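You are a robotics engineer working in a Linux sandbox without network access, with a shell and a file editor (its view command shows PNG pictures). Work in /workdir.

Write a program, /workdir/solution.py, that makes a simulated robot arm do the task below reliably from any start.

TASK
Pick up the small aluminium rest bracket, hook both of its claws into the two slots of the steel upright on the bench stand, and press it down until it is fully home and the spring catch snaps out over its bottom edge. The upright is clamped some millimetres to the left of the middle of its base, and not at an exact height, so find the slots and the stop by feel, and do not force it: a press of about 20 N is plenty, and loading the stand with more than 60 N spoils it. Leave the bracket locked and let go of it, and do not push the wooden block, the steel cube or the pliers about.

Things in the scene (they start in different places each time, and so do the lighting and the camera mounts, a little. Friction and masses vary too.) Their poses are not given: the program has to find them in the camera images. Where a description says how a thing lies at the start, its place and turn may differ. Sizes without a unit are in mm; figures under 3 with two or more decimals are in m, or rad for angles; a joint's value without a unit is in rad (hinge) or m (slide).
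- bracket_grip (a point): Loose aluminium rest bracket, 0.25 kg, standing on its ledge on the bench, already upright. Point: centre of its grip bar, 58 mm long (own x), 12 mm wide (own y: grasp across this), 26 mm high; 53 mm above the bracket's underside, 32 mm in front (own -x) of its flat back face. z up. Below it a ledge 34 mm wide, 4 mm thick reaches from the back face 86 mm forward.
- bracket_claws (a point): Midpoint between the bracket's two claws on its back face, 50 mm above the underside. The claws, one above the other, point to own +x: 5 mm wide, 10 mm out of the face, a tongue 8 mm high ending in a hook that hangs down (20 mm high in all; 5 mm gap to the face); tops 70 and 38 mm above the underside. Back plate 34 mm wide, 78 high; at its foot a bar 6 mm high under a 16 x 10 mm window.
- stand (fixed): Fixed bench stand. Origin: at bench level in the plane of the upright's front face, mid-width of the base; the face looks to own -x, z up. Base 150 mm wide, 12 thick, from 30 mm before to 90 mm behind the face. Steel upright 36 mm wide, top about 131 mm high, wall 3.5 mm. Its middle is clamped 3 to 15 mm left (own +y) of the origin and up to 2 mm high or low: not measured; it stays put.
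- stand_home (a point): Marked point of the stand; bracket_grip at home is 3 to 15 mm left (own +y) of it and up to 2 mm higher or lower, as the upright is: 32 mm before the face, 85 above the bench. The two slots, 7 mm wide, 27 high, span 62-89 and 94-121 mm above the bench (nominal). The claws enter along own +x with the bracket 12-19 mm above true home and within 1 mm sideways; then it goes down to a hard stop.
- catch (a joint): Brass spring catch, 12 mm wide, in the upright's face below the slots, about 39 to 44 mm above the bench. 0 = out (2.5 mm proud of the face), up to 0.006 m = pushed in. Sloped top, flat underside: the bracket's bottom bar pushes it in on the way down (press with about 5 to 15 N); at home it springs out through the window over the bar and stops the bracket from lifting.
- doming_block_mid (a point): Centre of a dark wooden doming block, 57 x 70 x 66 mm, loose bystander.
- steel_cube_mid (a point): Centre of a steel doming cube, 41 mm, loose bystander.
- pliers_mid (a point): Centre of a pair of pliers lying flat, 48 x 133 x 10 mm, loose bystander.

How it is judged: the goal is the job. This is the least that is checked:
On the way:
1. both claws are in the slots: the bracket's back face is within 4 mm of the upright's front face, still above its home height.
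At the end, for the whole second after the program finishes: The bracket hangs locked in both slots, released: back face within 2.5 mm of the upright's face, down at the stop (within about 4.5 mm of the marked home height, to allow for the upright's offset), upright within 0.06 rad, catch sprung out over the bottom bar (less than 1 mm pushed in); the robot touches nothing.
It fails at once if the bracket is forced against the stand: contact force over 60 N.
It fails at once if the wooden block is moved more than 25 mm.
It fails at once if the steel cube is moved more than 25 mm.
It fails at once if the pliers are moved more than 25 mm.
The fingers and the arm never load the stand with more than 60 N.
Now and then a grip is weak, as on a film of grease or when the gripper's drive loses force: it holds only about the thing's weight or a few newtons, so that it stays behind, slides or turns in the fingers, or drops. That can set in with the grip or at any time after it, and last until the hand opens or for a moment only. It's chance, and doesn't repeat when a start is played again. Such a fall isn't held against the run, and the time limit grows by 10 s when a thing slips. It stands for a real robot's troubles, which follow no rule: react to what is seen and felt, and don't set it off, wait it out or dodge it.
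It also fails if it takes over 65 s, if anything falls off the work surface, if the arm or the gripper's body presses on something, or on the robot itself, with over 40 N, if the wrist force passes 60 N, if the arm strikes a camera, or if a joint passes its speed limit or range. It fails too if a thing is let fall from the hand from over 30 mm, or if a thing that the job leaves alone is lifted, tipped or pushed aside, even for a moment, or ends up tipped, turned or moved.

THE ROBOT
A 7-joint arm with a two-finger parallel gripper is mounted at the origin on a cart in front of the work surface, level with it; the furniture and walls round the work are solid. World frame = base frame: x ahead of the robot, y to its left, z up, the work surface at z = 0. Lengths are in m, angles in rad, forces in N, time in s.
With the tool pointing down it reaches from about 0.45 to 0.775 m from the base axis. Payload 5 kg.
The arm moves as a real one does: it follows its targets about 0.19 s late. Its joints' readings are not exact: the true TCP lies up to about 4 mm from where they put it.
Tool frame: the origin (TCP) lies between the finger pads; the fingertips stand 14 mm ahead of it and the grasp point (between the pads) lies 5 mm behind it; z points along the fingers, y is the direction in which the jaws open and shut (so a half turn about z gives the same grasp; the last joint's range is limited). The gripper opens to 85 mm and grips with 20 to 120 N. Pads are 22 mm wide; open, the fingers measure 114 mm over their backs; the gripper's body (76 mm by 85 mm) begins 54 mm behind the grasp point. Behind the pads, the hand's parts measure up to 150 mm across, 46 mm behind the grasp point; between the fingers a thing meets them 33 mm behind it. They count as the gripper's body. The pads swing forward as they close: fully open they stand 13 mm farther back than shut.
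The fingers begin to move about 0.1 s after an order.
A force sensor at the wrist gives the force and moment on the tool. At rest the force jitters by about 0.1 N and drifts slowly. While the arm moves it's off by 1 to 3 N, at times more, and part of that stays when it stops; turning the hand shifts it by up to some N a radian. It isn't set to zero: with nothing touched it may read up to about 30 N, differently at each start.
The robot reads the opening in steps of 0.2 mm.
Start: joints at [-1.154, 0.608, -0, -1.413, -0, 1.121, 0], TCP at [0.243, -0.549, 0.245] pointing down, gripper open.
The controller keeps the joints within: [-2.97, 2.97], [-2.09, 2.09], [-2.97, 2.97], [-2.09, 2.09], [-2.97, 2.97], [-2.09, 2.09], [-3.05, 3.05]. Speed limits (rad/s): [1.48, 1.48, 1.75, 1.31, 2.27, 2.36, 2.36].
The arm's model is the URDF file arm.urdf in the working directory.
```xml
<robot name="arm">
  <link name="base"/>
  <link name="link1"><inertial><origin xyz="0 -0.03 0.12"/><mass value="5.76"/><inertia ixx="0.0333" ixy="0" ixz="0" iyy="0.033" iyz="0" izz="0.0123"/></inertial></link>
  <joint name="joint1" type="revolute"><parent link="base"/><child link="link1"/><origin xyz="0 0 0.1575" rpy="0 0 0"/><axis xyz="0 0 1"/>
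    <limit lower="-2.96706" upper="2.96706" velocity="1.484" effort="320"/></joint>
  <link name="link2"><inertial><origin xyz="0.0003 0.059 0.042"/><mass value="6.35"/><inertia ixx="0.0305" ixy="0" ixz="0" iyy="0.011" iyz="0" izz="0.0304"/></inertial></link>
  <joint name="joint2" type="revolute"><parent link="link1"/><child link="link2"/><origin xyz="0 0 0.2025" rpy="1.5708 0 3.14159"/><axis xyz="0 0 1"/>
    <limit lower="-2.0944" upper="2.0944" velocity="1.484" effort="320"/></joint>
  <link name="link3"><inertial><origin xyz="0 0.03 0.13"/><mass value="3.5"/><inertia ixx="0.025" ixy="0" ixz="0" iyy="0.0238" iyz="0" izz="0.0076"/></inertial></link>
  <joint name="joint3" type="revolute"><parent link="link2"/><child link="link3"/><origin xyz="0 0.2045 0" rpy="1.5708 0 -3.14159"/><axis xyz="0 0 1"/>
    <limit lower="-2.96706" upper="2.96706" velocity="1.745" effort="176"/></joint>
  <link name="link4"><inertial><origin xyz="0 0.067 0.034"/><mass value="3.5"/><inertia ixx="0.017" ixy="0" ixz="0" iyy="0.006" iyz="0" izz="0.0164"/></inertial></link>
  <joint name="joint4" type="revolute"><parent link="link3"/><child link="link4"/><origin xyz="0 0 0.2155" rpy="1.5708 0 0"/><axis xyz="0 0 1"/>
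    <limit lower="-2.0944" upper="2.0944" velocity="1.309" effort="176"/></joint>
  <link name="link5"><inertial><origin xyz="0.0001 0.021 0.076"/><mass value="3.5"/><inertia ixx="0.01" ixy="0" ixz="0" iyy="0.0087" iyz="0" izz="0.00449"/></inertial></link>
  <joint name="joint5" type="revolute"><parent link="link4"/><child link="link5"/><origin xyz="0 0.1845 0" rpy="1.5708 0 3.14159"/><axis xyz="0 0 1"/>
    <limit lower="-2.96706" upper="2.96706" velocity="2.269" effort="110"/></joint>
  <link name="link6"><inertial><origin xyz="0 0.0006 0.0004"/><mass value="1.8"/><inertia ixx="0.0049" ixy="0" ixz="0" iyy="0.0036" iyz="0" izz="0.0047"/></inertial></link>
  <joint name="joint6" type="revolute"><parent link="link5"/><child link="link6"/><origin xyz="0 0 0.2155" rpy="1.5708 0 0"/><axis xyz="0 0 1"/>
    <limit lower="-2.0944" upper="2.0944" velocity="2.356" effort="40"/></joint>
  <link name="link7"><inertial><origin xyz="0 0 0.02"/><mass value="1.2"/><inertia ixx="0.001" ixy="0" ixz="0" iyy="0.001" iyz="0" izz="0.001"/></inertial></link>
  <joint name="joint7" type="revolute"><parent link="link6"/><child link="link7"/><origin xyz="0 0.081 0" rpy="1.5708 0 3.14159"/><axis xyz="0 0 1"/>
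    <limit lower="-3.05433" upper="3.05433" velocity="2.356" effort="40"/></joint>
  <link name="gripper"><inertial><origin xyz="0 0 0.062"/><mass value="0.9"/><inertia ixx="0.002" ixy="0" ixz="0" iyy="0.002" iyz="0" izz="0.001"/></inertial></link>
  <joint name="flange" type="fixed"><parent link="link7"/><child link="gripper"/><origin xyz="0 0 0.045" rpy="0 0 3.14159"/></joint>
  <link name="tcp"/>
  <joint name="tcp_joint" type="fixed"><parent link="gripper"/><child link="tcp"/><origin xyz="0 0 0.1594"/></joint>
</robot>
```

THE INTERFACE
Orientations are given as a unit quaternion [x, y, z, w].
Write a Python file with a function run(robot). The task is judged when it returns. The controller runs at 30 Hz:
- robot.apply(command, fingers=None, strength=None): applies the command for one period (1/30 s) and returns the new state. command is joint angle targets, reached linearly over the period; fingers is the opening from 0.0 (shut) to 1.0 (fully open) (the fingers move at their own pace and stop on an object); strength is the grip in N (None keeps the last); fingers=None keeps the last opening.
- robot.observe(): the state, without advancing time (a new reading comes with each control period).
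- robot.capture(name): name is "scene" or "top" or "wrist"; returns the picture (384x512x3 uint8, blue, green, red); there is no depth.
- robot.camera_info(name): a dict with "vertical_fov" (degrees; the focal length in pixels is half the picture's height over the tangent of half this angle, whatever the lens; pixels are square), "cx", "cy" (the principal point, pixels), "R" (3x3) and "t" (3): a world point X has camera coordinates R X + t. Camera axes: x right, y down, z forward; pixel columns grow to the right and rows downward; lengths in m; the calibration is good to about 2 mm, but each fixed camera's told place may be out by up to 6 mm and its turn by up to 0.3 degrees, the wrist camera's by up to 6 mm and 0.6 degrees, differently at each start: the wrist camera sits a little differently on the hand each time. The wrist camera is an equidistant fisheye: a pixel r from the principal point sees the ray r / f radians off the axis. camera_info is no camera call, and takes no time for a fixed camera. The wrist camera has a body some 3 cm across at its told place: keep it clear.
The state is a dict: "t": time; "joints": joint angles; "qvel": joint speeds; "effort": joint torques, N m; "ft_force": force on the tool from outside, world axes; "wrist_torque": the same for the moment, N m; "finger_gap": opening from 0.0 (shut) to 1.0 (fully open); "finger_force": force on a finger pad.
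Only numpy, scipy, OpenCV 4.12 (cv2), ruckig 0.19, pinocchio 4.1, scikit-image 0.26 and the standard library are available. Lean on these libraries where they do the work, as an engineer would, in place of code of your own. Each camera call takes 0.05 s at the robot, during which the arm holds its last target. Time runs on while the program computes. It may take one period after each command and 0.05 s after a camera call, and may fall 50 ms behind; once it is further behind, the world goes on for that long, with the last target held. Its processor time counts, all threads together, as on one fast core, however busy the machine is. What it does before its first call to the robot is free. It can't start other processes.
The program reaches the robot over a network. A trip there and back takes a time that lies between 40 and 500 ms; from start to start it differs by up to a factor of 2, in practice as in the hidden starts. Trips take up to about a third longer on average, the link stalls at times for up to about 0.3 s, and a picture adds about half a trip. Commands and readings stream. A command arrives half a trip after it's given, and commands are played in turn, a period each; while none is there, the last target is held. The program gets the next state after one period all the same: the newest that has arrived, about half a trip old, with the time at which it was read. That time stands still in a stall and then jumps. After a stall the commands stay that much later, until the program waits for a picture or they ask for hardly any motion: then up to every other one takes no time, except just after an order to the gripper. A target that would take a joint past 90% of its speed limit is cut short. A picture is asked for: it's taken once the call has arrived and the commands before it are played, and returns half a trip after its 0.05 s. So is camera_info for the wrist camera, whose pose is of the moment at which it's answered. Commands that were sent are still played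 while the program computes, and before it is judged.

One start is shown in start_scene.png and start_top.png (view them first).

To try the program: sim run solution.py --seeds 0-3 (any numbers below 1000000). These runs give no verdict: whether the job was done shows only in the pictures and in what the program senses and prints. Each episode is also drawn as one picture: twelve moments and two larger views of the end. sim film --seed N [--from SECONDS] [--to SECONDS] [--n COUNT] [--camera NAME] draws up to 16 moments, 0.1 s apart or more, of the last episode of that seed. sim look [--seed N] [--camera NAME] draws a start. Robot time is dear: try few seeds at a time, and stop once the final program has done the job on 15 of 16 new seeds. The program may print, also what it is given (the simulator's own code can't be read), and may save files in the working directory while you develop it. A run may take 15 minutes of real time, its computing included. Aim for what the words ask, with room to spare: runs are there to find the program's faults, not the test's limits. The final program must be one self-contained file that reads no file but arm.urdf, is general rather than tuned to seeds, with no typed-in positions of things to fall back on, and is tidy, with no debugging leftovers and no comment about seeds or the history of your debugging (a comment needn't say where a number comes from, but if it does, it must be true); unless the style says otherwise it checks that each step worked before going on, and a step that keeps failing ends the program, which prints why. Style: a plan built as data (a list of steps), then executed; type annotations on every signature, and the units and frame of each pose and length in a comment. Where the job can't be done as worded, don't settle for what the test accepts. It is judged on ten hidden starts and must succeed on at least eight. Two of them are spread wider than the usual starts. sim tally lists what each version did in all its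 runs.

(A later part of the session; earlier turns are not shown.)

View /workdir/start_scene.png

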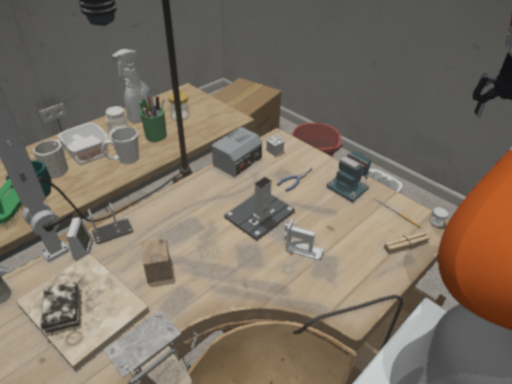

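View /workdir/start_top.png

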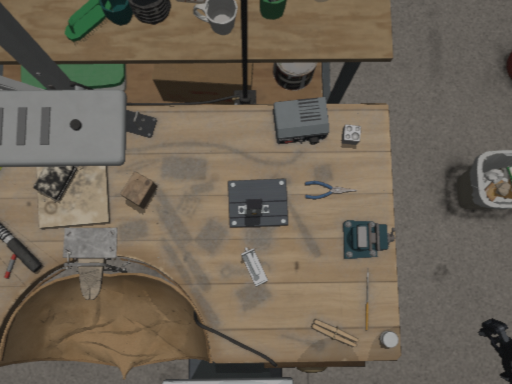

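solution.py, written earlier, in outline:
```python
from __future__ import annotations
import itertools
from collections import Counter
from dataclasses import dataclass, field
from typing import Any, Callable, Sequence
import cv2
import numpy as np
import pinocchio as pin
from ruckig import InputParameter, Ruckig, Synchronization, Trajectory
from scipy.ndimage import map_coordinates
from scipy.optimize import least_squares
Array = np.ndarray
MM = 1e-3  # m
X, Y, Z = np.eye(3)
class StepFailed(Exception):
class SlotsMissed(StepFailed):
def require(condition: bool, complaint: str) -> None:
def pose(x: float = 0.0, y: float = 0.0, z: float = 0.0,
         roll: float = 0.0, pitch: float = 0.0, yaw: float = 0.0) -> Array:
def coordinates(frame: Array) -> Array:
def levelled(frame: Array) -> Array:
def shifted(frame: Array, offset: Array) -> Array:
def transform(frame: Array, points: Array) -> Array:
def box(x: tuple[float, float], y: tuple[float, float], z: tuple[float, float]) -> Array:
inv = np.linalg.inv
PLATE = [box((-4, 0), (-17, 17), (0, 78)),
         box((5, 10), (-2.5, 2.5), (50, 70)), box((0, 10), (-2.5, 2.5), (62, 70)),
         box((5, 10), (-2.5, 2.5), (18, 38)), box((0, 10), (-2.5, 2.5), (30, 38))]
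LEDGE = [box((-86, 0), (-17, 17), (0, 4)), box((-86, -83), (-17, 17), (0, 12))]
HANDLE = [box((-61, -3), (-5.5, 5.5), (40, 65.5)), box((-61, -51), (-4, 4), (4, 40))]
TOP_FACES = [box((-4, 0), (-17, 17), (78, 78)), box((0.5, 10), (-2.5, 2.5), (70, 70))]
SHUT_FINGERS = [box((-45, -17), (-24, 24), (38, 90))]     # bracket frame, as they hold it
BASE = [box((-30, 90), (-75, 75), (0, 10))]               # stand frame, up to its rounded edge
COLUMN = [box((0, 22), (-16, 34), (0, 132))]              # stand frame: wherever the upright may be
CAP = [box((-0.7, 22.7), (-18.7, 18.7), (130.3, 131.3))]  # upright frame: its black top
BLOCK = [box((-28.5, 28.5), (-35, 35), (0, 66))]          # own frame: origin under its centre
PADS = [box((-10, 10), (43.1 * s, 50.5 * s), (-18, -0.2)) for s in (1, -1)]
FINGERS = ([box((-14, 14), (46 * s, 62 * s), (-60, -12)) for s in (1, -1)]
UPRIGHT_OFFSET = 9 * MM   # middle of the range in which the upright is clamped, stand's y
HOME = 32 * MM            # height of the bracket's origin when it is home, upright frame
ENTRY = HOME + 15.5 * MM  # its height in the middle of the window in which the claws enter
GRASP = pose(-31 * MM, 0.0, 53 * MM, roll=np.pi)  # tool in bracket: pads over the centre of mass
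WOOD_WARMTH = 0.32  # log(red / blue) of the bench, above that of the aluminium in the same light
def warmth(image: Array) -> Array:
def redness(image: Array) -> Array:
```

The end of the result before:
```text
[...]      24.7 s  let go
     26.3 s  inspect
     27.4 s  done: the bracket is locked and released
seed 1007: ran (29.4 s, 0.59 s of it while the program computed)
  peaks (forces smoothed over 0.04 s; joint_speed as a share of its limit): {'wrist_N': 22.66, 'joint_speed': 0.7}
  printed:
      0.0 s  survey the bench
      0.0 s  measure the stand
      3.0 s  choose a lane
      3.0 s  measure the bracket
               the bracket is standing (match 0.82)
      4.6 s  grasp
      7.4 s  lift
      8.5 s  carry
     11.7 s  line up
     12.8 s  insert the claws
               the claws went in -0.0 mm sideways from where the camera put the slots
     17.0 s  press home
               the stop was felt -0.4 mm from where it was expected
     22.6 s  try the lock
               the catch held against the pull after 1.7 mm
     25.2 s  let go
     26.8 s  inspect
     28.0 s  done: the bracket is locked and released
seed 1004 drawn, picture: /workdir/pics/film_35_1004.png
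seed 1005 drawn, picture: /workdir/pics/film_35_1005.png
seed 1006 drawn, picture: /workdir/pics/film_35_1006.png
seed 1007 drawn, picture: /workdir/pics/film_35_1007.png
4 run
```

```bash
cd /workdir && sim run solution.py --seeds 1008-1011 2>&1 | tee dev/final_c.txt
```

```text
seed 1008: ran (57.36 s, 0.88 s of it while the program computed)
  peaks (forces smoothed over 0.04 s; joint_speed as a share of its limit): {'wrist_N': 21.19, 'joint_speed': 0.7}
  printed:
      0.0 s  survey the bench
      0.0 s  measure the stand
      3.0 s  choose a lane
      3.0 s  measure the bracket
               the bracket is standing (match 0.83)
      4.7 s  grasp
      7.5 s  lift
      8.6 s  carry
     10.0 s  line up
     11.2 s  insert the claws
               failed: the grip has weakened to 51 N
     17.7 s  measure the bracket
               the bracket is standing (match 0.82)
     18.9 s  grasp
     21.9 s  lift
     22.8 s  carry
     23.5 s  line up
     24.7 s  insert the claws
               failed: the claws found no slots
     32.5 s  line up
     32.9 s  insert the claws
               failed: the claws found no slots
     40.3 s  line up
     40.9 s  insert the claws
               the claws went in +0.3 mm sideways from where the camera put the slots
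     45.4 s  press home
               the stop was felt +3.8 mm from where it was expected
     50.4 s  try the lock
               the catch held against the pull after 2.1 mm
     53.1 s  let go
     54.7 s  inspect
     55.9 s  done: the bracket is locked and released
seed 1009: ran (28.7 s, 0.62 s of it while the program computed)
  peaks (forces smoothed over 0.04 s; joint_speed as a share of its limit): {'wrist_N': 22.9, 'joint_speed': 0.7}
  printed:
      0.0 s  survey the bench
      0.0 s  measure the stand
      3.0 s  choose a lane
      3.0 s  measure the bracket
               the bracket is standing (match 0.80)
      4.5 s  grasp
      7.3 s  lift
      8.4 s  carry
     10.9 s  line up
     12.0 s  insert the claws
               the claws went in -0.0 mm sideways from where the camera put the slots
     16.7 s  press home
               the stop was felt +0.1 mm from where it was expected
     22.1 s  try the lock
               the catch held against the pull after 1.6 mm
     24.4 s  let go
     26.1 s  inspect
     27.2 s  done: the bracket is locked and released
seed 1010: ran (27.77 s, 0.62 s of it while the program computed)
  peaks (forces smoothed over 0.04 s; joint_speed as a share of its limit): {'wrist_N': 23.96, 'joint_speed': 0.7}
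  printed:
      0.0 s  survey the bench
      0.0 s  measure the stand
      2.9 s  choose a lane
      2.9 s  measure the bracket
               the bracket is standing (match 0.95)
      4.6 s  grasp
      7.4 s  lift
      8.4 s  carry
     10.7 s  line up
     11.8 s  insert the claws
               the claws went in +0.1 mm sideways from where the camera put the slots
     16.3 s  press home
               the stop was felt +0.6 mm from where it was expected
     21.4 s  try the lock
               the catch held against the pull after 1.7 mm
     23.6 s  let go
     25.2 s  inspect
     26.3 s  done: the bracket is locked and released
seed 1011: ran (32.39 s, 0.62 s of it while the program computed)
  peaks (forces smoothed over 0.04 s; joint_speed as a share of its limit): {'wrist_N': 26.08, 'joint_speed': 0.7}
  printed:
      0.0 s  survey the bench
      0.0 s  measure the stand
      2.9 s  choose a lane
      2.9 s  measure the bracket
               the bracket is standing (match 0.86)
      4.3 s  grasp
      7.3 s  lift
      8.4 s  carry
     10.2 s  line up
     11.3 s  insert the claws
               the claws went in -1.4 mm sideways from where the camera put the slots
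     19.1 s  press home
               the stop was felt -2.7 mm from where it was expected
     26.0 s  try the lock
               the catch held against the pull after 1.6 mm
     28.1 s  let go
     29.7 s  inspect
     30.9 s  done: the bracket is locked and released
seed 1008 drawn, picture: /workdir/pics/film_39_1008.png
seed 1009 drawn, picture: /workdir/pics/film_39_1009.png
seed 1010 drawn, picture: /workdir/pics/film_39_1010.png
seed 1011 drawn, picture: /workdir/pics/film_39_1011.png
4 run
```

View /workdir/pics/film_39_1008.png

View /workdir/pics/film_39_1011.png

```bash
cd /workdir && cat dev/rec.py dev/show.py; ls dev dev/logs
```

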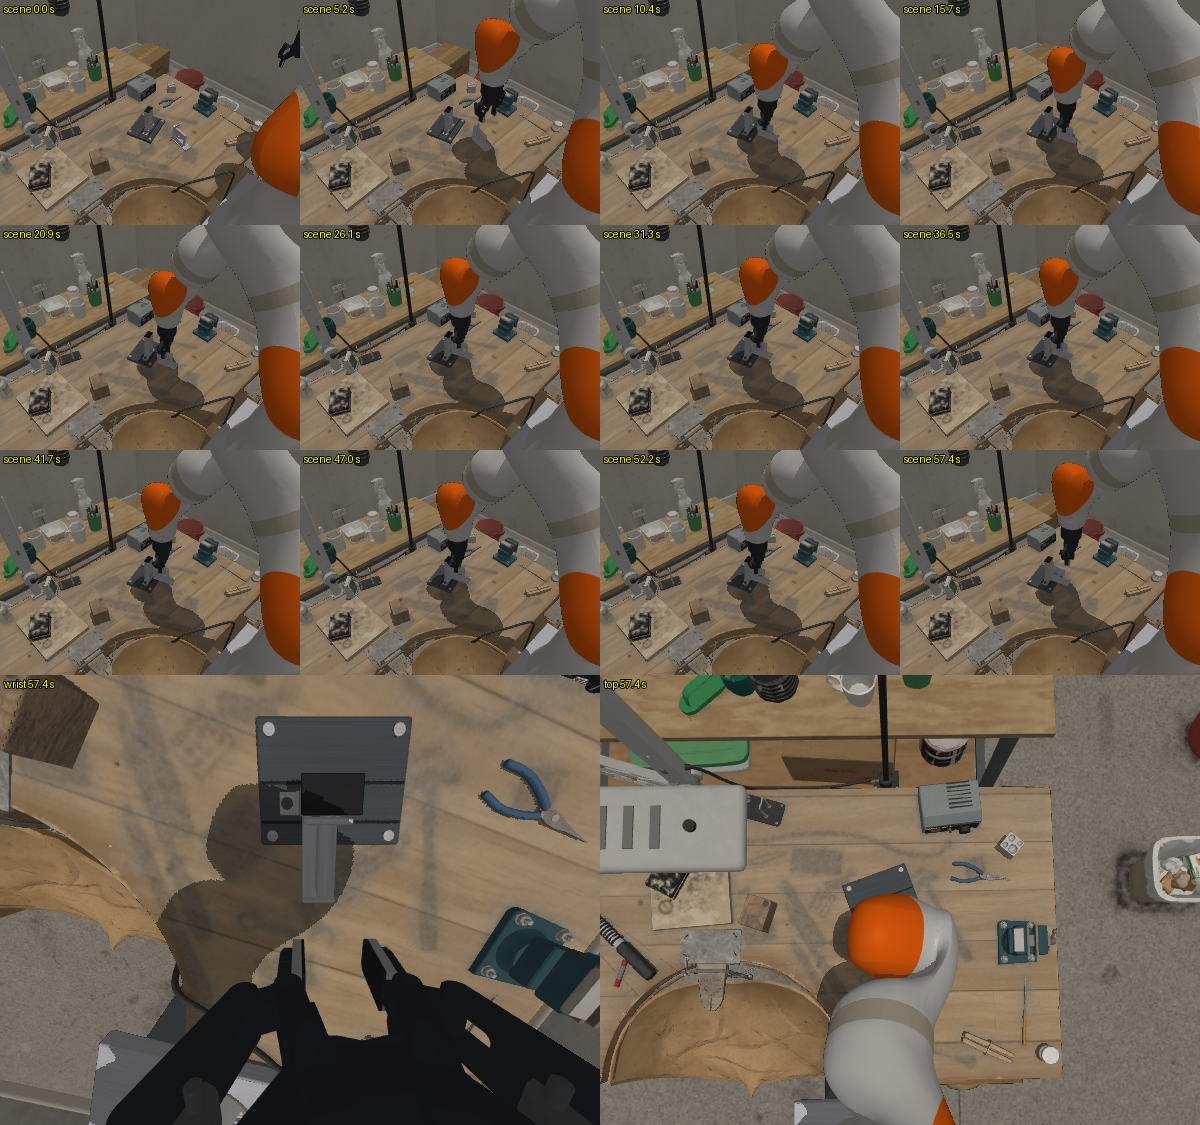

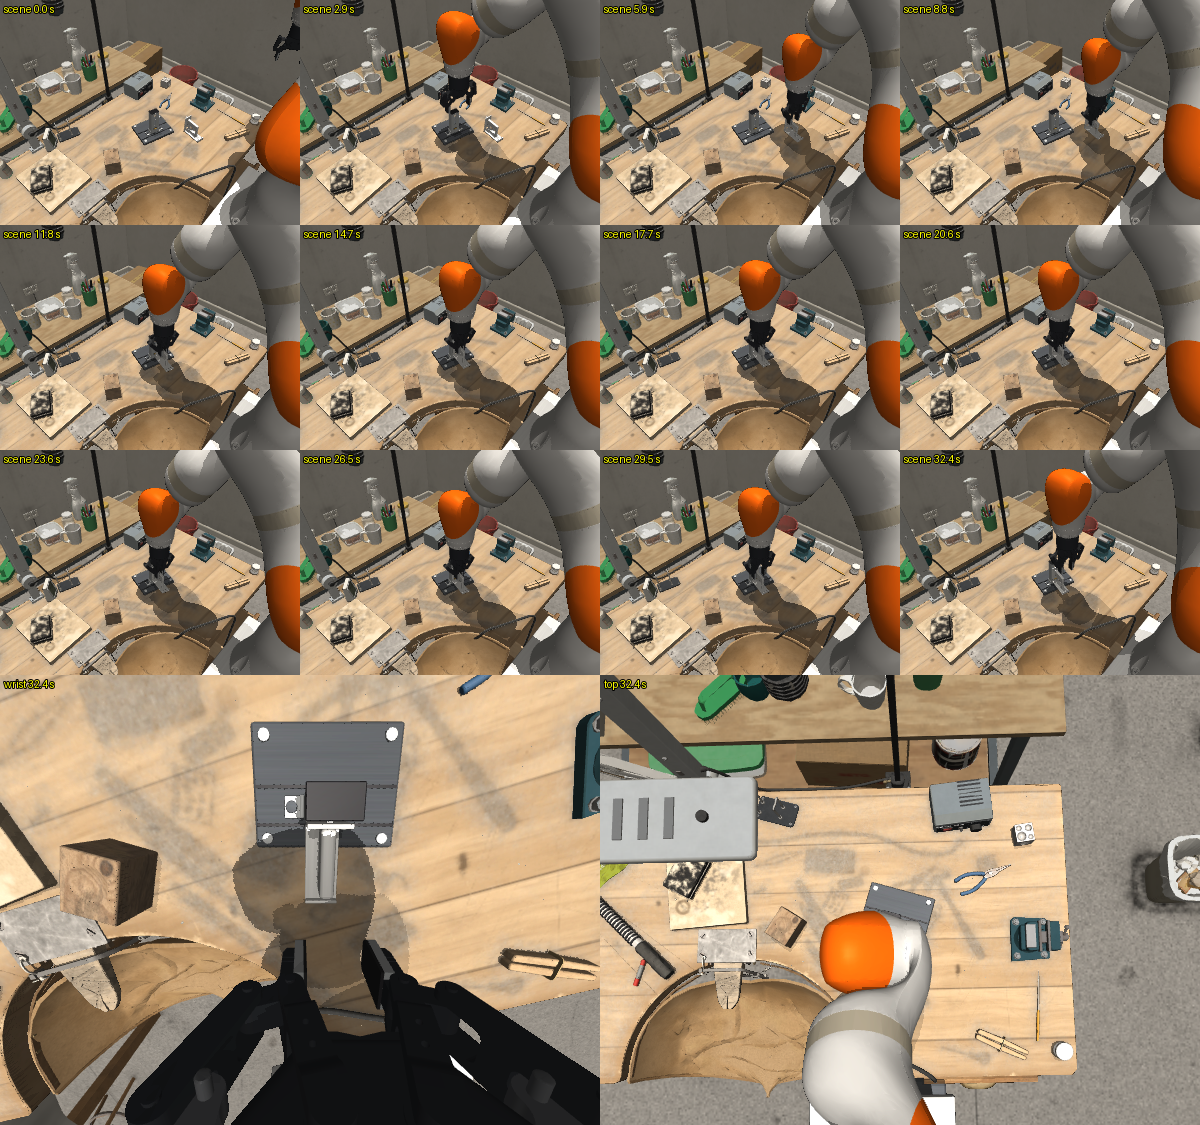

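```text
"""Development harness: runs solution.py and records what it sensed."""
import sys,pickle,time,os,json,traceback
sys.path.insert(0,'/workdir')
import numpy as np
import solution as S
class Proxy:
    def __init__(s,r): s.r=r; s.log=[]; s.pics=[]; s.fits=[]; s.marks=[]; s.hook=None
    def apply(s,c,f=None,g=None):
        if s.hook: f,g=s.hook(s,c,f,g)
        st=s.r.apply(c,f,g); s.log.append((np.array(c),f,st)); return st
    def observe(s): return s.r.observe()
    def capture(s,n):
        im=s.r.capture(n); s.pics.append((n,im,s.r.observe())); return im
    def camera_info(s,n):
        i=s.r.camera_info(n); s.marks.append((n,i)); return i
def record(robot,hook=None,setup=None):
    p=Proxy(robot); p.hook=hook; fit=S.fit; p.step=''; p.steps=[]
    def fit2(view,looks,seen,*a,**k):
        r=fit(view,looks,seen,*a,**k); p.fits.append((len(p.pics)-1,[(o.cues,o.spacing,list(o.parts),list(o.screens)) for o in looks],seen,r[0],r[1][0],view.wood)); return r
    S.fit=fit2
    import dataclasses
    def wrap(st):
        def f(job):
            p.step=st.name; p.job=job; p.steps.append((st.name,len(p.log))); return st.action(job)
        return dataclasses.replace(st,action=f)
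    old=list(S.PLAN); S.PLAN[:]=[wrap(s) for s in old]
    if setup: setup(p)
    try: S.run(p)
    except Exception: traceback.print_exc(file=sys.stdout)
    S.fit=fit; S.PLAN[:]=old
    print('fits',[round(float(f[4]),2) for f in p.fits])
    os.makedirs('/workdir/dev/logs',exist_ok=True)
    name=f'/workdir/dev/logs/{time.time():.2f}.pkl'
    j=p.job
    pickle.dump(dict(log=p.log,pics=p.pics,fits=p.fits,marks=p.marks,steps=p.steps,job={k:getattr(j,k) for k in ('mount','stand','upright','bracket','held','block')}|{'rest':j.arm.unloaded}),open(name,'wb')); print(name)
def run(robot): record(robot)
import sys,pickle,glob; sys.path.insert(0,'.')
from solution import *
def load(k):
    return pickle.load(open(sorted(glob.glob('dev/logs/*.pkl'))[int(k)],'rb'))
def overlay(d,i,k=1.5):
    lens=dict(d['marks'])['wrist']; im=d['pics'][i][1]; v=WristView(im,lens,None)
    out=cv2.resize((255*(im/255)**.8).astype(np.uint8),None,fx=k,fy=k,interpolation=cv2.INTER_CUBIC); y=20
    for j,sh,a,b,share,w in d['fits']:
        if j==i:
            p=np.vstack([(o if isinstance(o,Outline) else Outline(*o)).trace(v,b)[0] for o in sh])
            for u in v.pixels(transform(b,p)): cv2.circle(out,tuple(int(round(x)) for x in (u+.5)*k-.5),1,(0,255,0),-1)
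            cv2.putText(out,f'{share:.2f}',(5,y),0,.6,(0,255,255),2); y+=20
    cv2.putText(out,f"{i} t={d['pics'][i][2]['t']:.1f}",(100,20),0,.6,(0,255,255),2)
    return out
def sheet(ims,n=3):
    while len(ims)%n: ims.append(ims[0]*0)
    cv2.imwrite('m.png',np.vstack([np.hstack(ims[i:i+n]) for i in range(0,len(ims),n)]))
class R:
    def observe(s): return dict(joints=np.zeros(7),ft_force=np.zeros(3))
def trace(d,a,b,every=2):
    arm=Arm(R()); U=inv(d['job']['upright']); H=d['job']['held']; st=dict((i,n) for n,i in d['steps']); 
    for i,(c,f,s) in enumerate(d['log']):
        if not a<=s['t']<=b: continue
        if i in st: print('---',st[i])
        if i%every==0: print(f"{s['t']:.2f}",((U@arm.forward(c)@H)[:3,3]*1e3).round(2),((U@arm.forward(s['joints'])@H)[:3,3]*1e3).round(2),(U[:3,:3]@(s['ft_force']-d['job']['rest'])).round(1),round(s['finger_gap'],3),round(s['finger_force']))
if __name__=='__main__':
    np.set_printoptions(suppress=True,linewidth=150)
    d=load(sys.argv[1])
    if len(sys.argv)>2: trace(d,*map(float,sys.argv[2:4]),*map(int,sys.argv[4:]))
    else: sheet([overlay(d,i,1.3) for i,p in enumerate(d['pics']) if p[0]=='wrist'])
dev:
cal.py
coarse.py
e1.py
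e2.py
e3.py
e4.py
ex0.pkl
ex1.pkl
explore.py
explore2.py
final_a.txt
final_b.txt
final_c.txt
i_bias.py
i_flip.py
i_jam.py
i_lost.py
inj.py
logs
mk.py
o1.txt
o2.txt
o3.txt
o4.txt
rec.py
show.py
t1.py
t10.py
t2.py
t3.py
t4.py
t5.py
t6.py
t7.py
t8.py
t9.py
top
vis.py
walls.py

dev/logs:
1799221981.44.pkl
1799222055.26.pkl
1799222374.67.pkl
1799222377.78.pkl
1799222392.57.pkl
1799223162.82.pkl
1799223176.60.pkl
1799223217.85.pkl
1799223255.80.pkl
1799223290.78.pkl
1799223326.11.pkl
1799223363.45.pkl
1799223367.85.pkl
1799223523.49.pkl
1799223539.68.pkl
1799223546.12.pkl
1799223550.01.pkl
1799223679.72.pkl
1799223682.45.pkl
1799223687.40.pkl
1799223715.07.pkl
1799223912.40.pkl
1799223912.43.pkl
1799223916.71.pkl
1799223923.29.pkl
```

```bash
cd /workdir && sim run dev/rec.py --seeds 1008,1011 2>&1 | tee dev/o1.txt
```

```text
seed 1008: ran (26.32 s, 0.88 s of it while the program computed)
  peaks (forces smoothed over 0.04 s; joint_speed as a share of its limit): {'wrist_N': 20.82, 'joint_speed': 0.7}
  printed:
      0.0 s  survey the bench
      0.0 s  measure the stand
      2.8 s  choose a lane
      2.8 s  measure the bracket
               the bracket is standing (match 0.82)
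      4.7 s  grasp
      7.5 s  lift
      8.6 s  carry
     10.0 s  line up
     11.1 s  insert the claws
               the claws went in +0.1 mm sideways from where the camera put the slots
     15.5 s  press home
               the stop was felt +2.3 mm from where it was expected
     20.2 s  try the lock
               the catch held against the pull after 2.0 mm
     22.6 s  let go
     23.7 s  inspect
     24.8 s  done: the bracket is locked and released
    fits [0.97, 1.0, 0.98, 0.97, 0.6, 0.93, 0.92, 0.94, 0.92, 0.91, 0.97]
    /workdir/dev/logs/1799224148.72.pkl
seed 1011: ran (32.27 s, 0.88 s of it while the program computed)
  peaks (forces smoothed over 0.04 s; joint_speed as a share of its limit): {'wrist_N': 25.84, 'joint_speed': 0.69}
  printed:
      0.0 s  survey the bench
      0.0 s  measure the stand
      2.9 s  choose a lane
      2.9 s  measure the bracket
               the bracket is standing (match 0.86)
      4.4 s  grasp
      7.4 s  lift
      8.5 s  carry
     10.3 s  line up
     11.4 s  insert the claws
               the claws went in -1.4 mm sideways from where the camera put the slots
     19.1 s  press home
               the stop was felt -2.8 mm from where it was expected
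     26.0 s  try the lock
               the catch held against the pull after 1.7 mm
     28.0 s  let go
     29.6 s  inspect
     30.7 s  done: the bracket is locked and released
    fits [0.75, 1.0, 0.99, 0.95, 0.55, 0.9, 0.93, 0.92, 0.92, 0.85, 0.82]
    /workdir/dev/logs/1799224152.36.pkl
seed 1008 drawn, picture: /workdir/pics/film_41_1008.png
seed 1011 drawn, picture: /workdir/pics/film_41_1011.png
2 run
```

```bash
cd /workdir && cat > dev/t11.py <<'E'
import sys; sys.path.insert(0,'dev')
from show import *
np.set_printoptions(suppress=True,precision=1,linewidth=170)
arm=Arm(R())
for k,f in enumerate(sorted(glob.glob('dev/logs/*.pkl'))):
    d=pickle.load(open(f,'rb'))
    names=[n for n,_ in d['steps']]
    if 'try the lock' not in names: continue
    M=d['job']['mount']
    istop=[i for n,i in d['steps'] if n=='try the lock'][0]
    zstop=arm.forward(d['log'][istop-1][2]['joints'])[2,3]
    out=[]
    for j,sh,a,b,share,w in d['fits']:
        o=sh[0]; parts=o.parts if hasattr(o,'parts') else o[2]
        T=arm.forward(d['pics'][j][2]['joints'])
        t=d['pics'][j][2]['t']
        if t>d['log'][istop][2]['t']: continue
        if len(parts)==1 and abs(parts[0][:,2].max()-CAP[0][:,2].max())<3e-3: out.append(f"cap{1e3*(T@M@b)[2,3]:+.1f}")
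        elif len(parts)==1 and abs(parts[0][:,2].max()-0.01)<3e-3: out.append(f"base{1e3*(T@M@b)[2,3]:+.1f}")
        elif len(sh)==2 and len(parts)==7:
            H=M@b; c=coordinates(GRASP@H)
            out.append(f"held[z{1e3*(inv(H))[2,3]:.1f} p{c[4]*1e3:.0f}"+(f" tool{T[2,3]*1e3:.1f}" if T[2,3]<0.062 else "")+"]")
    print(k,names.count('grasp'),f"stop {zstop*1e3:.1f} upr {d['job']['upright'][2,3]*1e3:.1f}",' '.join(out))
E
python dev/t11.py
```

```text
3 1 stop 82.7 upr -3.0 base-3.7 cap-5.1 held[z52.2 p-0 tool49.6] held[z52.2 p-0] held[z52.2 p-1] held[z52.1 p-1] cap-2.9
4 2 stop 81.2 upr -5.8 base-3.7 cap-6.0 held[z52.8 p-0 tool49.4] held[z51.6 p-2] held[z70.9 p2] held[z53.3 p2 tool49.9] held[z53.6 p-1] held[z54.0 p0] held[z54.1 p-0] cap-5.8
7 1 stop 79.8 upr -4.7 base-3.5 cap-6.7 held[z52.0 p0 tool49.8] held[z52.1 p-0] held[z52.0 p-1] held[z52.0 p-1] cap-5.4
8 1 stop 81.1 upr -3.6 base-3.9 cap-4.9 held[z51.8 p-0 tool49.4] held[z51.8 p-1] held[z51.6 p2] held[z51.7 p1] cap-3.5
10 1 stop 82.7 upr -3.0 base-3.9 cap-4.9 held[z51.4 p0 tool49.4] held[z51.4 p1] held[z51.3 p-0] held[z51.3 p-0] cap-2.9
11 3 stop 80.2 upr -3.0 base-3.2 cap-6.4 held[z50.6 p0 tool50.1] held[z51.5 p6] held[z51.7 p3] held[z51.3 p6] cap-5.7
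12 5 stop 79.0 upr -3.7 base-3.7 cap-5.0 held[z52.5 p0 tool49.5] held[z52.6 p-2] held[z52.6 p-3] held[z52.5 p-1] cap-3.6 held[z55.7 p4 tool54.9] held[z74.0 p255 tool54.9]
13 2 stop 82.0 upr -3.7 base-4.2 cap-5.2 held[z51.5 p0 tool49.0] held[z51.7 p-1] held[z70.4 p-0] held[z53.3 p7 tool50.8] held[z53.5 p5] held[z53.5 p5] held[z53.5 p5] cap-4.9
14 3 stop 87.0 upr -4.5 base-4.9 cap-6.1 held[z52.5 p0 tool48.4] held[z52.7 p-1] held[z52.5 p-1] held[z52.6 p-1] cap-4.8
17 1 stop 82.5 upr -2.4 base-3.8 cap-4.3 held[z52.0 p0 tool49.5] held[z52.1 p-1] held[z51.8 p1] held[z51.9 p-1] cap-2.2
18 2 stop 83.1 upr -3.0 base-3.5 cap-4.0 held[z53.3 p-0 tool49.8] held[z53.3 p0] held[z53.3 p-1] held[z53.1 p1] held[z53.0 p2] held[z53.0 p1] cap-2.4
19 2 stop 84.6 upr -3.3 base-4.7 cap-4.9 held[z52.1 p0 tool48.6] held[z51.9 p0] held[z52.0 p-2] held[z51.9 p-2] cap-2.9 held[z55.4 p-7] held[z55.3 p-7] cap-3.1
20 4 stop 81.0 upr -4.0 base-4.6 cap-5.7 held[z52.1 p-0 tool48.7] held[z52.0 p-0] held[z58.6 p2] held[z53.3 p-0] held[z53.1 p1] held[z53.1 p1] cap-4.7 held[z53.0 p-0] held[z53.2 p1 tool50.1] held[z53.1 p1] held[z53.1 p1] held[z53.2 p1] cap-4.6
21 1 stop 80.6 upr -3.2 base-4.0 cap-4.3 held[z51.4 p0 tool49.3] held[z51.6 p-0] held[z51.7 p-0] held[z51.7 p-0] cap-4.2
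22 1 stop 82.3 upr -1.0 base-3.1 cap-4.3 held[z53.1 p-0 tool50.1] held[z53.1 p0] held[z53.4 p-4] held[z53.3 p-1] cap+1.7
23 2 stop 84.1 upr -2.5 base-3.9 cap-3.9 held[z51.4 p-0 tool49.3] held[z51.6 p-1 tool49.4] held[z53.3 p-2] held[z54.3 p-5] held[z53.6 p1] cap-3.0
24 3 stop 90.3 upr -1.2 base-2.6 cap-4.4 held[z53.6 p0 tool50.7] held[z53.7 p-2] held[z53.9 p-2] held[z53.7 p-1] cap+0.5
25 1 stop 82.4 upr -2.3 base-3.9 cap-4.6 held[z51.6 p-0 tool49.4] held[z51.4 p0] held[z51.3 p1] held[z50.4 p-14] cap-2.3
26 1 stop 81.2 upr -1.2 base-3.1 cap-4.3 held[z53.2 p0 tool50.1] held[z53.5 p-2] held[z53.2 p-2] held[z53.1 p-1] cap+1.2
```

```bash
cd /workdir && cat > dev/t12.py <<'E'
import sys; sys.path.insert(0,'dev')
from show import *
ims=[]
for k in (25,26,22,17):
    d=load(k)
    idx=[j for j,sh,a,b,s,w in d['fits'] if len(sh)==1 and len(sh[0][2])==1 and abs(sh[0][2][0][:,2].max()-0.1313)<1e-3][-1]
    o=overlay(d,idx,3); raw=cv2.resize((255*(d['pics'][idx][1]/255)**.8).astype(np.uint8),None,fx=3,fy=3,interpolation=cv2.INTER_CUBIC)
    ims+= [raw[100:900,540:1000],o[100:900,540:1000]]
sheet(ims,4)
E
python dev/t12.py
```

View /workdir/m.png

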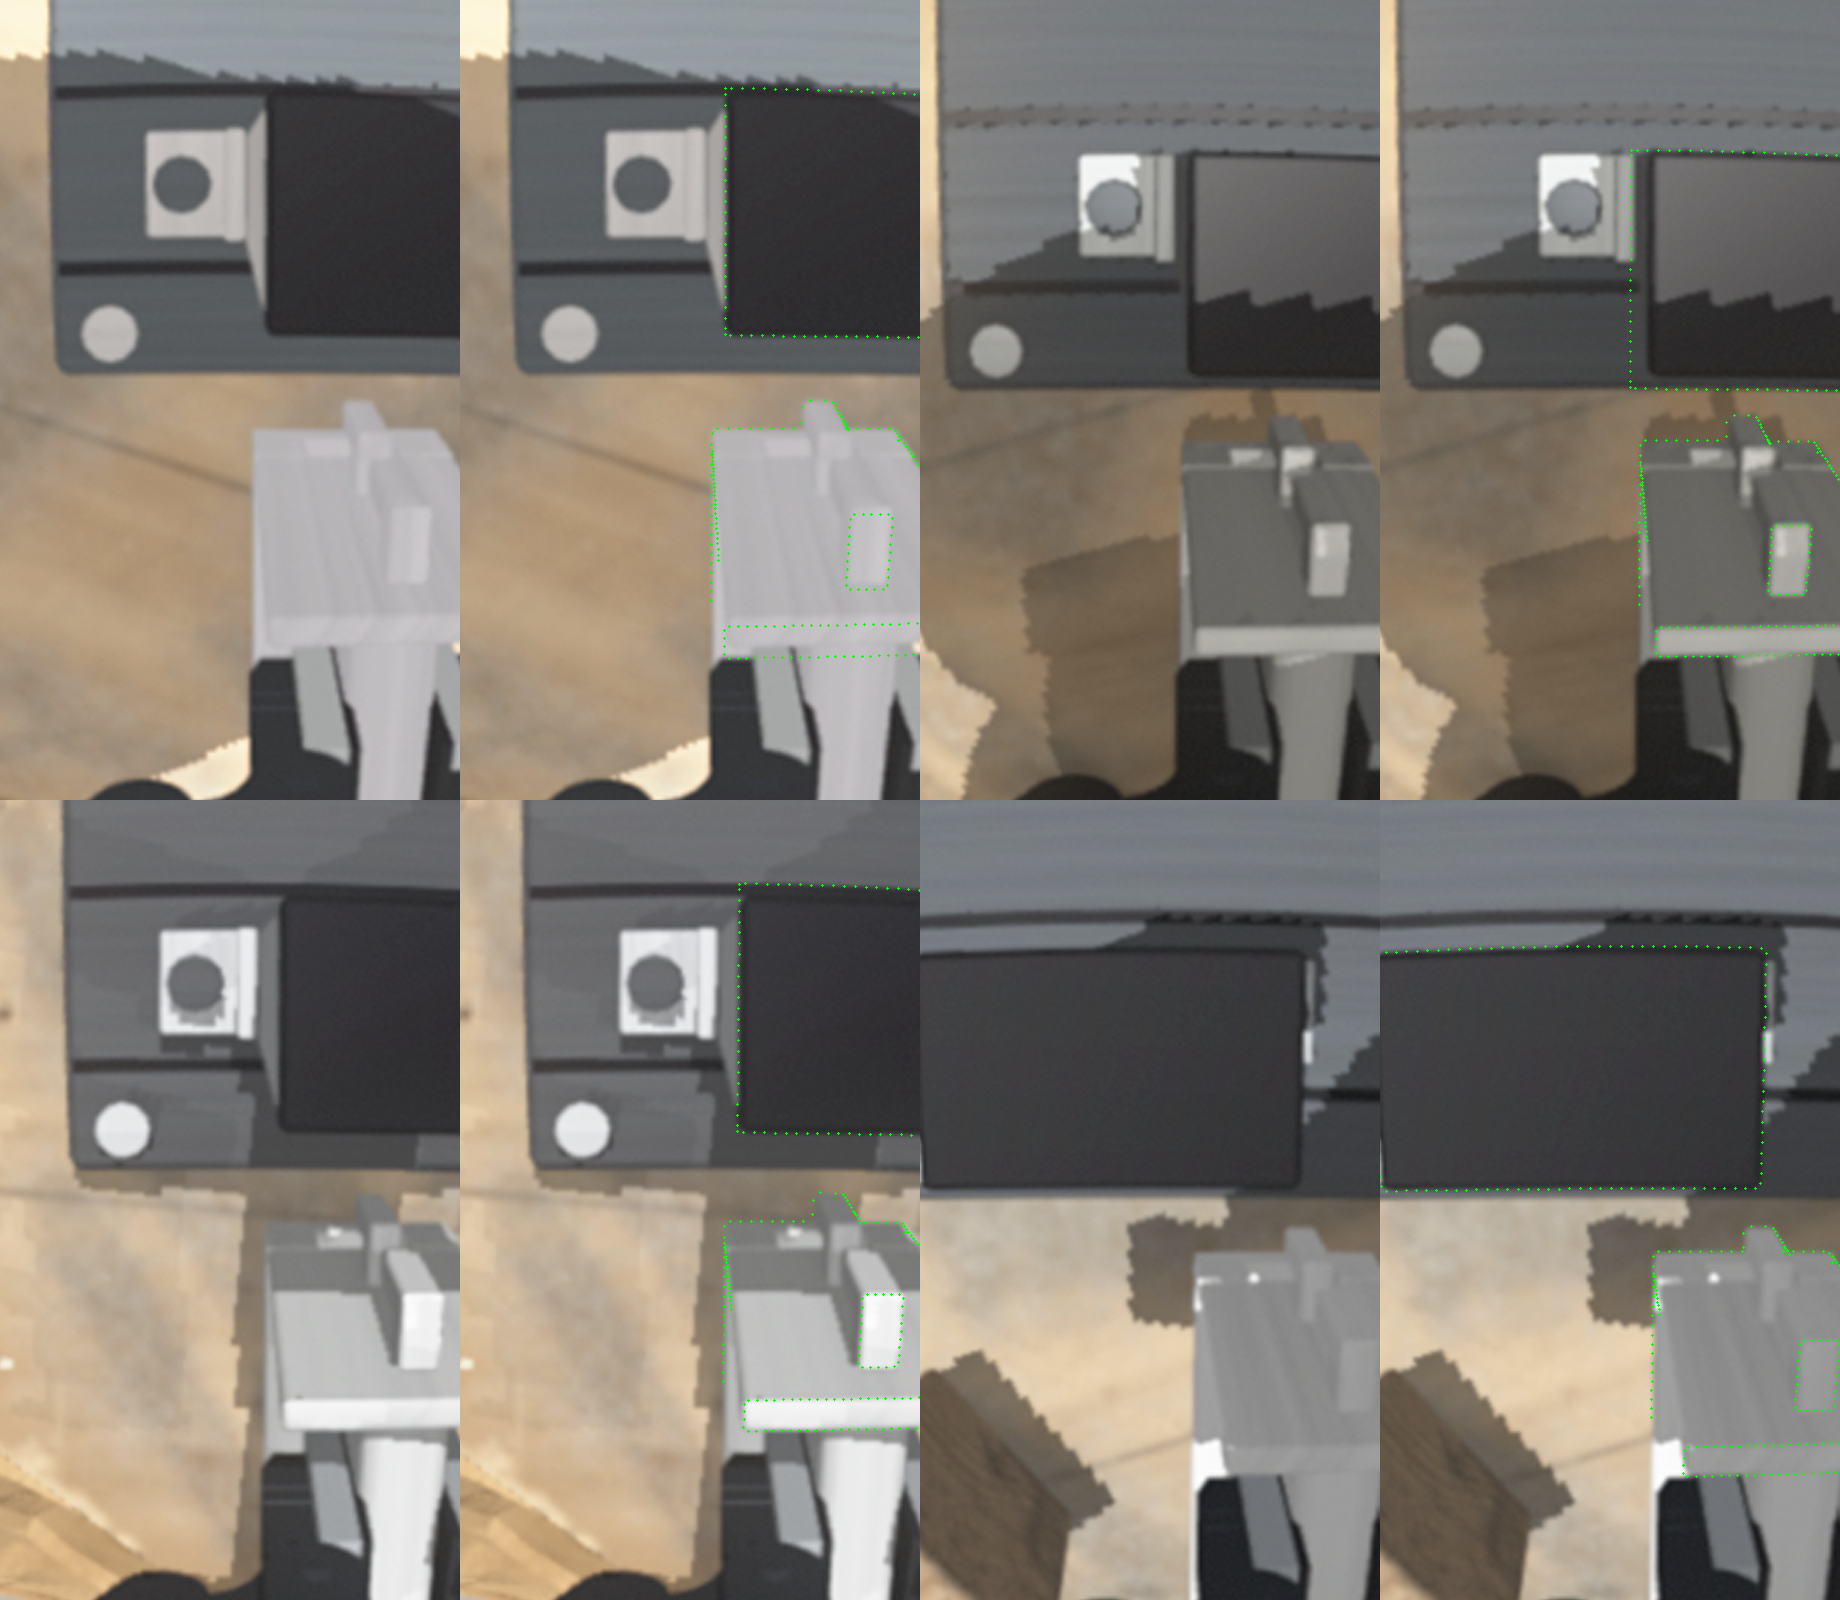

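```bash
cd /workdir && cat > dev/t13.py <<'E'
import sys; sys.path.insert(0,'dev')
from show import *
np.set_printoptions(suppress=True,precision=2,linewidth=170)
arm=Arm(R())
for k,f in enumerate(sorted(glob.glob('dev/logs/*.pkl'))):
    d=pickle.load(open(f,'rb'))
    if k<3: continue
    M=d['job']['mount']; lens=dict(d['marks'])['wrist']
    out=[]
    for j,sh,a,b,share,w in d['fits']:
        o=sh[0]; parts=o.parts if hasattr(o,'parts') else o[2]
        if len(sh)==2 and len(parts)==7:
            v=WristView(d['pics'][j][1],lens,w)
            _,s=fit(v,HELD_LOOKS,b,[1e-6]*6,(2,))
            H=M@b; c=coordinates(GRASP@H)
            out.append(f"{j}[z{1e3*(inv(H))[2,3]:.1f} p{c[4]*1e3:.0f} {s[0]:.2f} {s[1]:.2f}]")
    print(k,' '.join(out))
E
python dev/t13.py
cat > dev/t14.py <<'E'
import sys; sys.path.insert(0,'dev')
from show import *
import solution as S
np.set_printoptions(suppress=True,precision=1,linewidth=170)
arm=Arm(R())
for k,f in enumerate(sorted(glob.glob('dev/logs/*.pkl'))):
    d=pickle.load(open(f,'rb'))
    if k<3: continue
    M=d['job']['mount']; lens=dict(d['marks'])['wrist']
    caps=[];bench=None
    for j,sh,a,b,share,w in d['fits']:
        o=sh[0]; parts=o.parts if hasattr(o,'parts') else o[2]
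        T=arm.forward(d['pics'][j][2]['joints'])
        if len(sh)==2 and len(parts)==7 and bench is None: bench=(T@M@b)[2,3]; tool=T[2,3]
        if len(parts)==1 and abs(parts[0][:,2].max()-0.1313)<3e-3: caps.append((j,T@M,b,w))
    if len(caps)<2: continue
    U0=levelled(caps[0][1]@caps[0][2]); U0[2,3]=bench
    names=[n for n,_ in d['steps']]
    true=np.nan
    if 'try the lock' in names:
        istop=[i for n,i in d['steps'] if n=='try the lock'][0]
        true=1e3*(arm.forward(d['log'][istop-1][2]['joints'])[2,3]-tool)-32
    for j,cam,b,w in caps[1:2]:
        v=WristView(d['pics'][j][1],lens,w); row=[]
        for half,zs in ((18.7,4),(18.7,2),(18.5,2),(18.5,1),(18.5,0)):
            L=[Outline(['dark'],MM,[box((18-half,4+half),(-half,half),(130.3,131.3))])]
            s=scan(v,L,inv(cam)@U0,(3.5*MM,3.5*MM,zs*MM),.5*MM)
            s,(sh,)=fit(v,L,s,[MM,MM,MM,0,0,.005],(2,2,2))
            row.append(f"{(inv(U0)@cam@s)[:3,3]*1e3} {sh:.2f}".ljust(23))
        print(f"{k:2} {true:+.1f}",*row)
E
python dev/t14.py
```

```text
3 3[z52.2 p-0 0.92 0.78] 4[z52.2 p-0 0.93 0.81] 5[z52.2 p-1 0.92 0.34] 6[z52.1 p-1 0.90 0.29]
4 3[z52.8 p-0 0.92 0.89] 4[z51.6 p-2 0.55 0.14] 5[z70.9 p2 0.96 0.90] 7[z53.3 p2 0.93 0.89] 8[z53.6 p-1 0.90 0.89] 9[z54.0 p0 0.85 0.75] 10[z54.1 p-0 0.87 0.78]
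5 
6 
7 3[z52.0 p0 0.92 0.88] 4[z52.1 p-0 0.93 0.86] 5[z52.0 p-1 0.93 0.88] 6[z52.0 p-1 0.92 0.88]
8 3[z51.8 p-0 0.95 0.85] 4[z51.8 p-1 0.96 0.83] 5[z51.6 p2 0.96 0.84] 6[z51.7 p1 0.96 0.76]
9 
10 4[z51.4 p0 0.90 0.81] 5[z51.4 p1 0.92 0.83] 6[z51.3 p-0 0.91 0.70] 7[z51.3 p-0 0.90 0.62]
11 3[z50.6 p0 0.92 0.17] 4[z51.5 p6 0.93 0.20] 5[z51.7 p3 0.93 0.32] 6[z51.3 p6 0.94 0.28]
12 3[z52.5 p0 0.92 0.90] 4[z52.6 p-2 0.95 0.91] 5[z52.6 p-3 0.89 0.84] 6[z52.5 p-1 0.86 0.82] 8[z55.7 p4 0.05 0.29] 9[z74.0 p255 0.13 0.37]
13 3[z51.5 p0 0.94 0.94] 4[z51.7 p-1 0.94 0.90] 5[z70.4 p-0 0.74 0.61] 7[z53.3 p7 0.94 0.90] 8[z53.5 p5 0.95 0.89] 9[z53.5 p5 0.95 0.90] 10[z53.5 p5 0.95 0.89]
14 3[z52.5 p0 0.95 0.77] 4[z52.7 p-1 0.95 0.71] 5[z52.5 p-1 0.95 0.70] 6[z52.6 p-1 0.95 0.69]
15 3[z51.9 p-0 0.93 0.31] 4[z51.9 p1 0.93 0.31] 5[z52.1 p1 0.93 0.23] 6[z52.1 p1 0.93 0.26] 7[z83.9 p531 0.19 0.11] 9[z51.8 p8 0.26 0.39] 10[z50.9 p26 0.27 0.34] 12[z53.4 p7 0.27 0.38] 13[z49.2 p141 0.20 0.36] 15[z53.2 p11 0.26 0.39] 16[z49.0 p142 0.20 0.34] 18[z53.1 p9 0.25 0.38]
16 3[z52.5 p0 0.93 0.88] 4[z52.5 p-0 0.94 0.88] 5[z52.4 p0 0.94 0.88] 6[z52.4 p0 0.94 0.88] 7[z79.9 p115 0.23 0.53] 9[z52.9 p-3 0.28 0.90] 10[z53.1 p-4 0.31 0.90] 12[z53.3 p-1 0.28 0.91] 13[z53.4 p-2 0.31 0.91] 15[z53.8 p-1 0.35 0.91] 16[z53.6 p4 0.28 0.91] 18[z53.7 p-5 0.30 0.89]
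17 4[z52.0 p0 0.92 0.78] 5[z52.1 p-1 0.93 0.81] 6[z51.8 p1 0.92 0.35] 7[z51.9 p-1 0.92 0.21]
18 3[z53.3 p-0 0.91 0.89] 4[z53.3 p0 0.93 0.88] 5[z53.3 p-1 0.93 0.87] 7[z53.1 p1 0.67 0.88] 8[z53.0 p2 0.93 0.88] 9[z53.0 p1 0.93 0.88]
19 3[z52.1 p0 0.92 0.83] 4[z51.9 p0 0.88 0.84] 5[z52.0 p-2 0.90 0.83] 6[z51.9 p-2 0.91 0.78] 8[z55.4 p-7 0.91 0.77] 9[z55.3 p-7 0.88 0.81]
20 3[z52.1 p-0 0.92 0.78] 4[z52.0 p-0 0.91 0.78] 5[z58.6 p2 0.92 0.83] 7[z53.3 p-0 0.93 0.83] 8[z53.1 p1 0.94 0.86] 9[z53.1 p1 0.94 0.84] 10[z53.0 p-0 0.95 0.87] 12[z53.2 p1 0.95 0.87] 14[z53.1 p1 0.94 0.85] 15[z53.1 p1 0.94 0.85] 16[z53.2 p1 0.94 0.85]
21 5[z51.4 p0 0.94 0.84] 6[z51.6 p-0 0.93 0.85] 7[z51.7 p-0 0.94 0.86] 8[z51.7 p-0 0.94 0.86]
22 3[z53.1 p-0 0.91 0.88] 4[z53.1 p0 0.93 0.88] 5[z53.4 p-4 0.90 0.82] 6[z53.3 p-1 0.92 0.87]
23 3[z51.4 p-0 0.92 0.88] 4[z51.6 p-1 0.91 0.84] 6[z53.3 p-2 0.90 0.74] 7[z54.3 p-5 0.88 0.55] 8[z53.6 p1 0.88 0.64]
24 3[z53.6 p0 0.92 0.89] 4[z53.7 p-2 0.95 0.89] 5[z53.9 p-2 0.92 0.89] 6[z53.7 p-1 0.93 0.90]
25 3[z51.6 p-0 0.93 0.30] 4[z51.4 p0 0.92 0.20] 5[z51.3 p1 0.94 0.15] 6[z50.4 p-14 0.92 0.14]
26 3[z53.2 p0 0.90 0.94] 4[z53.5 p-2 0.93 0.92] 5[z53.2 p-2 0.92 0.95] 6[z53.1 p-1 0.92 0.94]
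 3 +1.0 [0.5 0.8 0.8] 0.98      [0.5 0.8 0.8] 0.98      [0.6 1.2 2. ] 0.97      [0.6 1.2 2. ] 0.97      [0.6 1.1 1.8] 0.97     
 4 -0.1 [-0.6  0.2 -1.2] 0.94   [-0.6  0.2 -1.2] 0.94   [-0.4  0.5  0.2] 0.94   [-0.4  0.5  0.2] 0.94   [-0.4  0.5  0.2] 0.94  
 7 -2.0 [ 0.2  0.3 -3.3] 0.97   [ 0.2 -1.3 -0.9] 0.79   [ 0.4  0.6 -2.1] 0.98   [ 0.4  0.6 -1.1] 0.94   [0.4 0.7 0.4] 0.79     
 8 -0.3 [ 0.4  0.6 -1.2] 0.99   [ 0.4  0.6 -1.2] 0.99   [0.5 1.  0.1] 0.99      [0.5 1.  0.1] 0.99      [0.5 1.  0.1] 0.99     
10 +1.2 [ 0.6 -0.3 -1. ] 0.99   [ 0.6 -0.3 -1. ] 0.99   [0.8 0.1 0.4] 0.98      [0.8 0.1 0.4] 0.98      [0.8 0.1 0.4] 0.98     
11 -1.9 [ 0.8 -0.4 -1.8] 0.79   [ 0.7 -3.2 -1.7] 0.78   [ 0.8  1.5 -0.2] 0.76   [ 0.8 -2.6 -0.2] 0.78   [ 0.8 -2.6 -0.1] 0.77  
12 -2.5 [ 0.2 -0.1 -0.6] 0.98   [ 0.2 -0.1 -0.6] 0.98   [0.4 0.2 0.7] 0.98      [0.4 0.2 0.7] 0.98      [0.4 0.2 0.6] 0.98     
13 +0.9 [ 0.4  1.  -2.7] 0.98   [ 0.4  1.  -2.4] 0.98   [ 0.5  1.3 -1.1] 0.98   [ 0.5  1.4 -1. ] 0.98   [ 0.5  1.4 -1. ] 0.98  
14 +6.6 [ 1.   0.4 -0.7] 0.98   [ 1.   0.4 -0.7] 0.98   [1.  0.8 0.5] 0.98      [1.  0.8 0.5] 0.98      [1.  0.8 0.5] 0.98     
15 +nan [-0.2  0.2 -1.5] 0.93   [-0.2  0.2 -1.5] 0.93   [-0.1  0.4 -0.4] 0.91   [-0.1  0.4 -0.4] 0.91   [-0.1  0.4 -0.4] 0.91  
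16 +nan [-0.3  0.5 -1.3] 0.98   [-0.3  0.5 -1.3] 0.98   [-0.2  0.8  0. ] 0.98   [-0.2  0.8  0. ] 0.98   [-0.2  0.8  0.1] 0.98  
17 +1.0 [0.8 1.2 0.4] 0.95      [0.8 1.2 0.4] 0.95      [1.  1.1 1.6] 0.95      [0.9 1.1 1.5] 0.95      [0.9 1.1 1.5] 0.95     
18 +1.2 [-0.  -0.1  1.1] 0.98   [-0.  -0.1  1.1] 0.98   [0.2 0.2 2.3] 0.98      [0.2 0.2 2.3] 0.98      [0.1 0.2 2.2] 0.98     
19 +4.0 [0.4 0.7 0.6] 0.98      [0.4 0.7 0.6] 0.98      [0.5 1.  1.9] 0.98      [0.5 1.  1.8] 0.98      [0.4 1.  1.8] 0.98     
20 +0.3 [ 0.2 -0.2 -1.2] 0.98   [ 0.2 -0.2 -1.2] 0.98   [ 0.3  0.1 -0.1] 0.98   [ 0.3  0.1 -0.1] 0.98   [ 0.3  0.1 -0.1] 0.98  
21 -0.7 [ 0.1 -0.5 -2.1] 0.98   [ 0.1 -0.5 -2.1] 0.98   [ 0.2 -0.2 -0.9] 0.98   [ 0.2 -0.2 -0.9] 0.98   [ 0.2 -0.1 -0.8] 0.98  
22 +0.2 [ 1.2 -0.1  4.6] 0.80   [ 1.2 -0.1  4.6] 0.80   [ 0.3 -0.1  1.4] 0.66   [ 1.6 -0.1  1.4] 0.67   [ 1.6 -0.1  1.4] 0.67  
23 +2.8 [-0.5  0.3 -1. ] 0.96   [-0.5  0.3 -1. ] 0.96   [-0.3  0.6  0.4] 0.96   [-0.3  0.6  0.4] 0.96   [-0.3  0.6  0.4] 0.96  
24 +7.6 [1.1 0.6 3.2] 0.80      [1.1 0.6 3.2] 0.80      [1.5 0.6 1. ] 0.68      [1.5 0.6 0.9] 0.68      [1.5 0.6 0.8] 0.68     
25 +1.0 [-0.1 -0.4 -0.1] 0.89   [-0.1 -0.4 -0.1] 0.89   [-0.2 -0.2  0.8] 0.78   [-0.2 -0.2  0.8] 0.78   [-0.2 -0.2  0.8] 0.77  
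26 -0.9 [0.8 2.  4.5] 0.88      [ 0.8  0.2 -0.5] 0.98   [1.  0.5 1. ] 0.98      [1.  0.5 1. ] 0.98      [1.  0.4 0.9] 0.98
```

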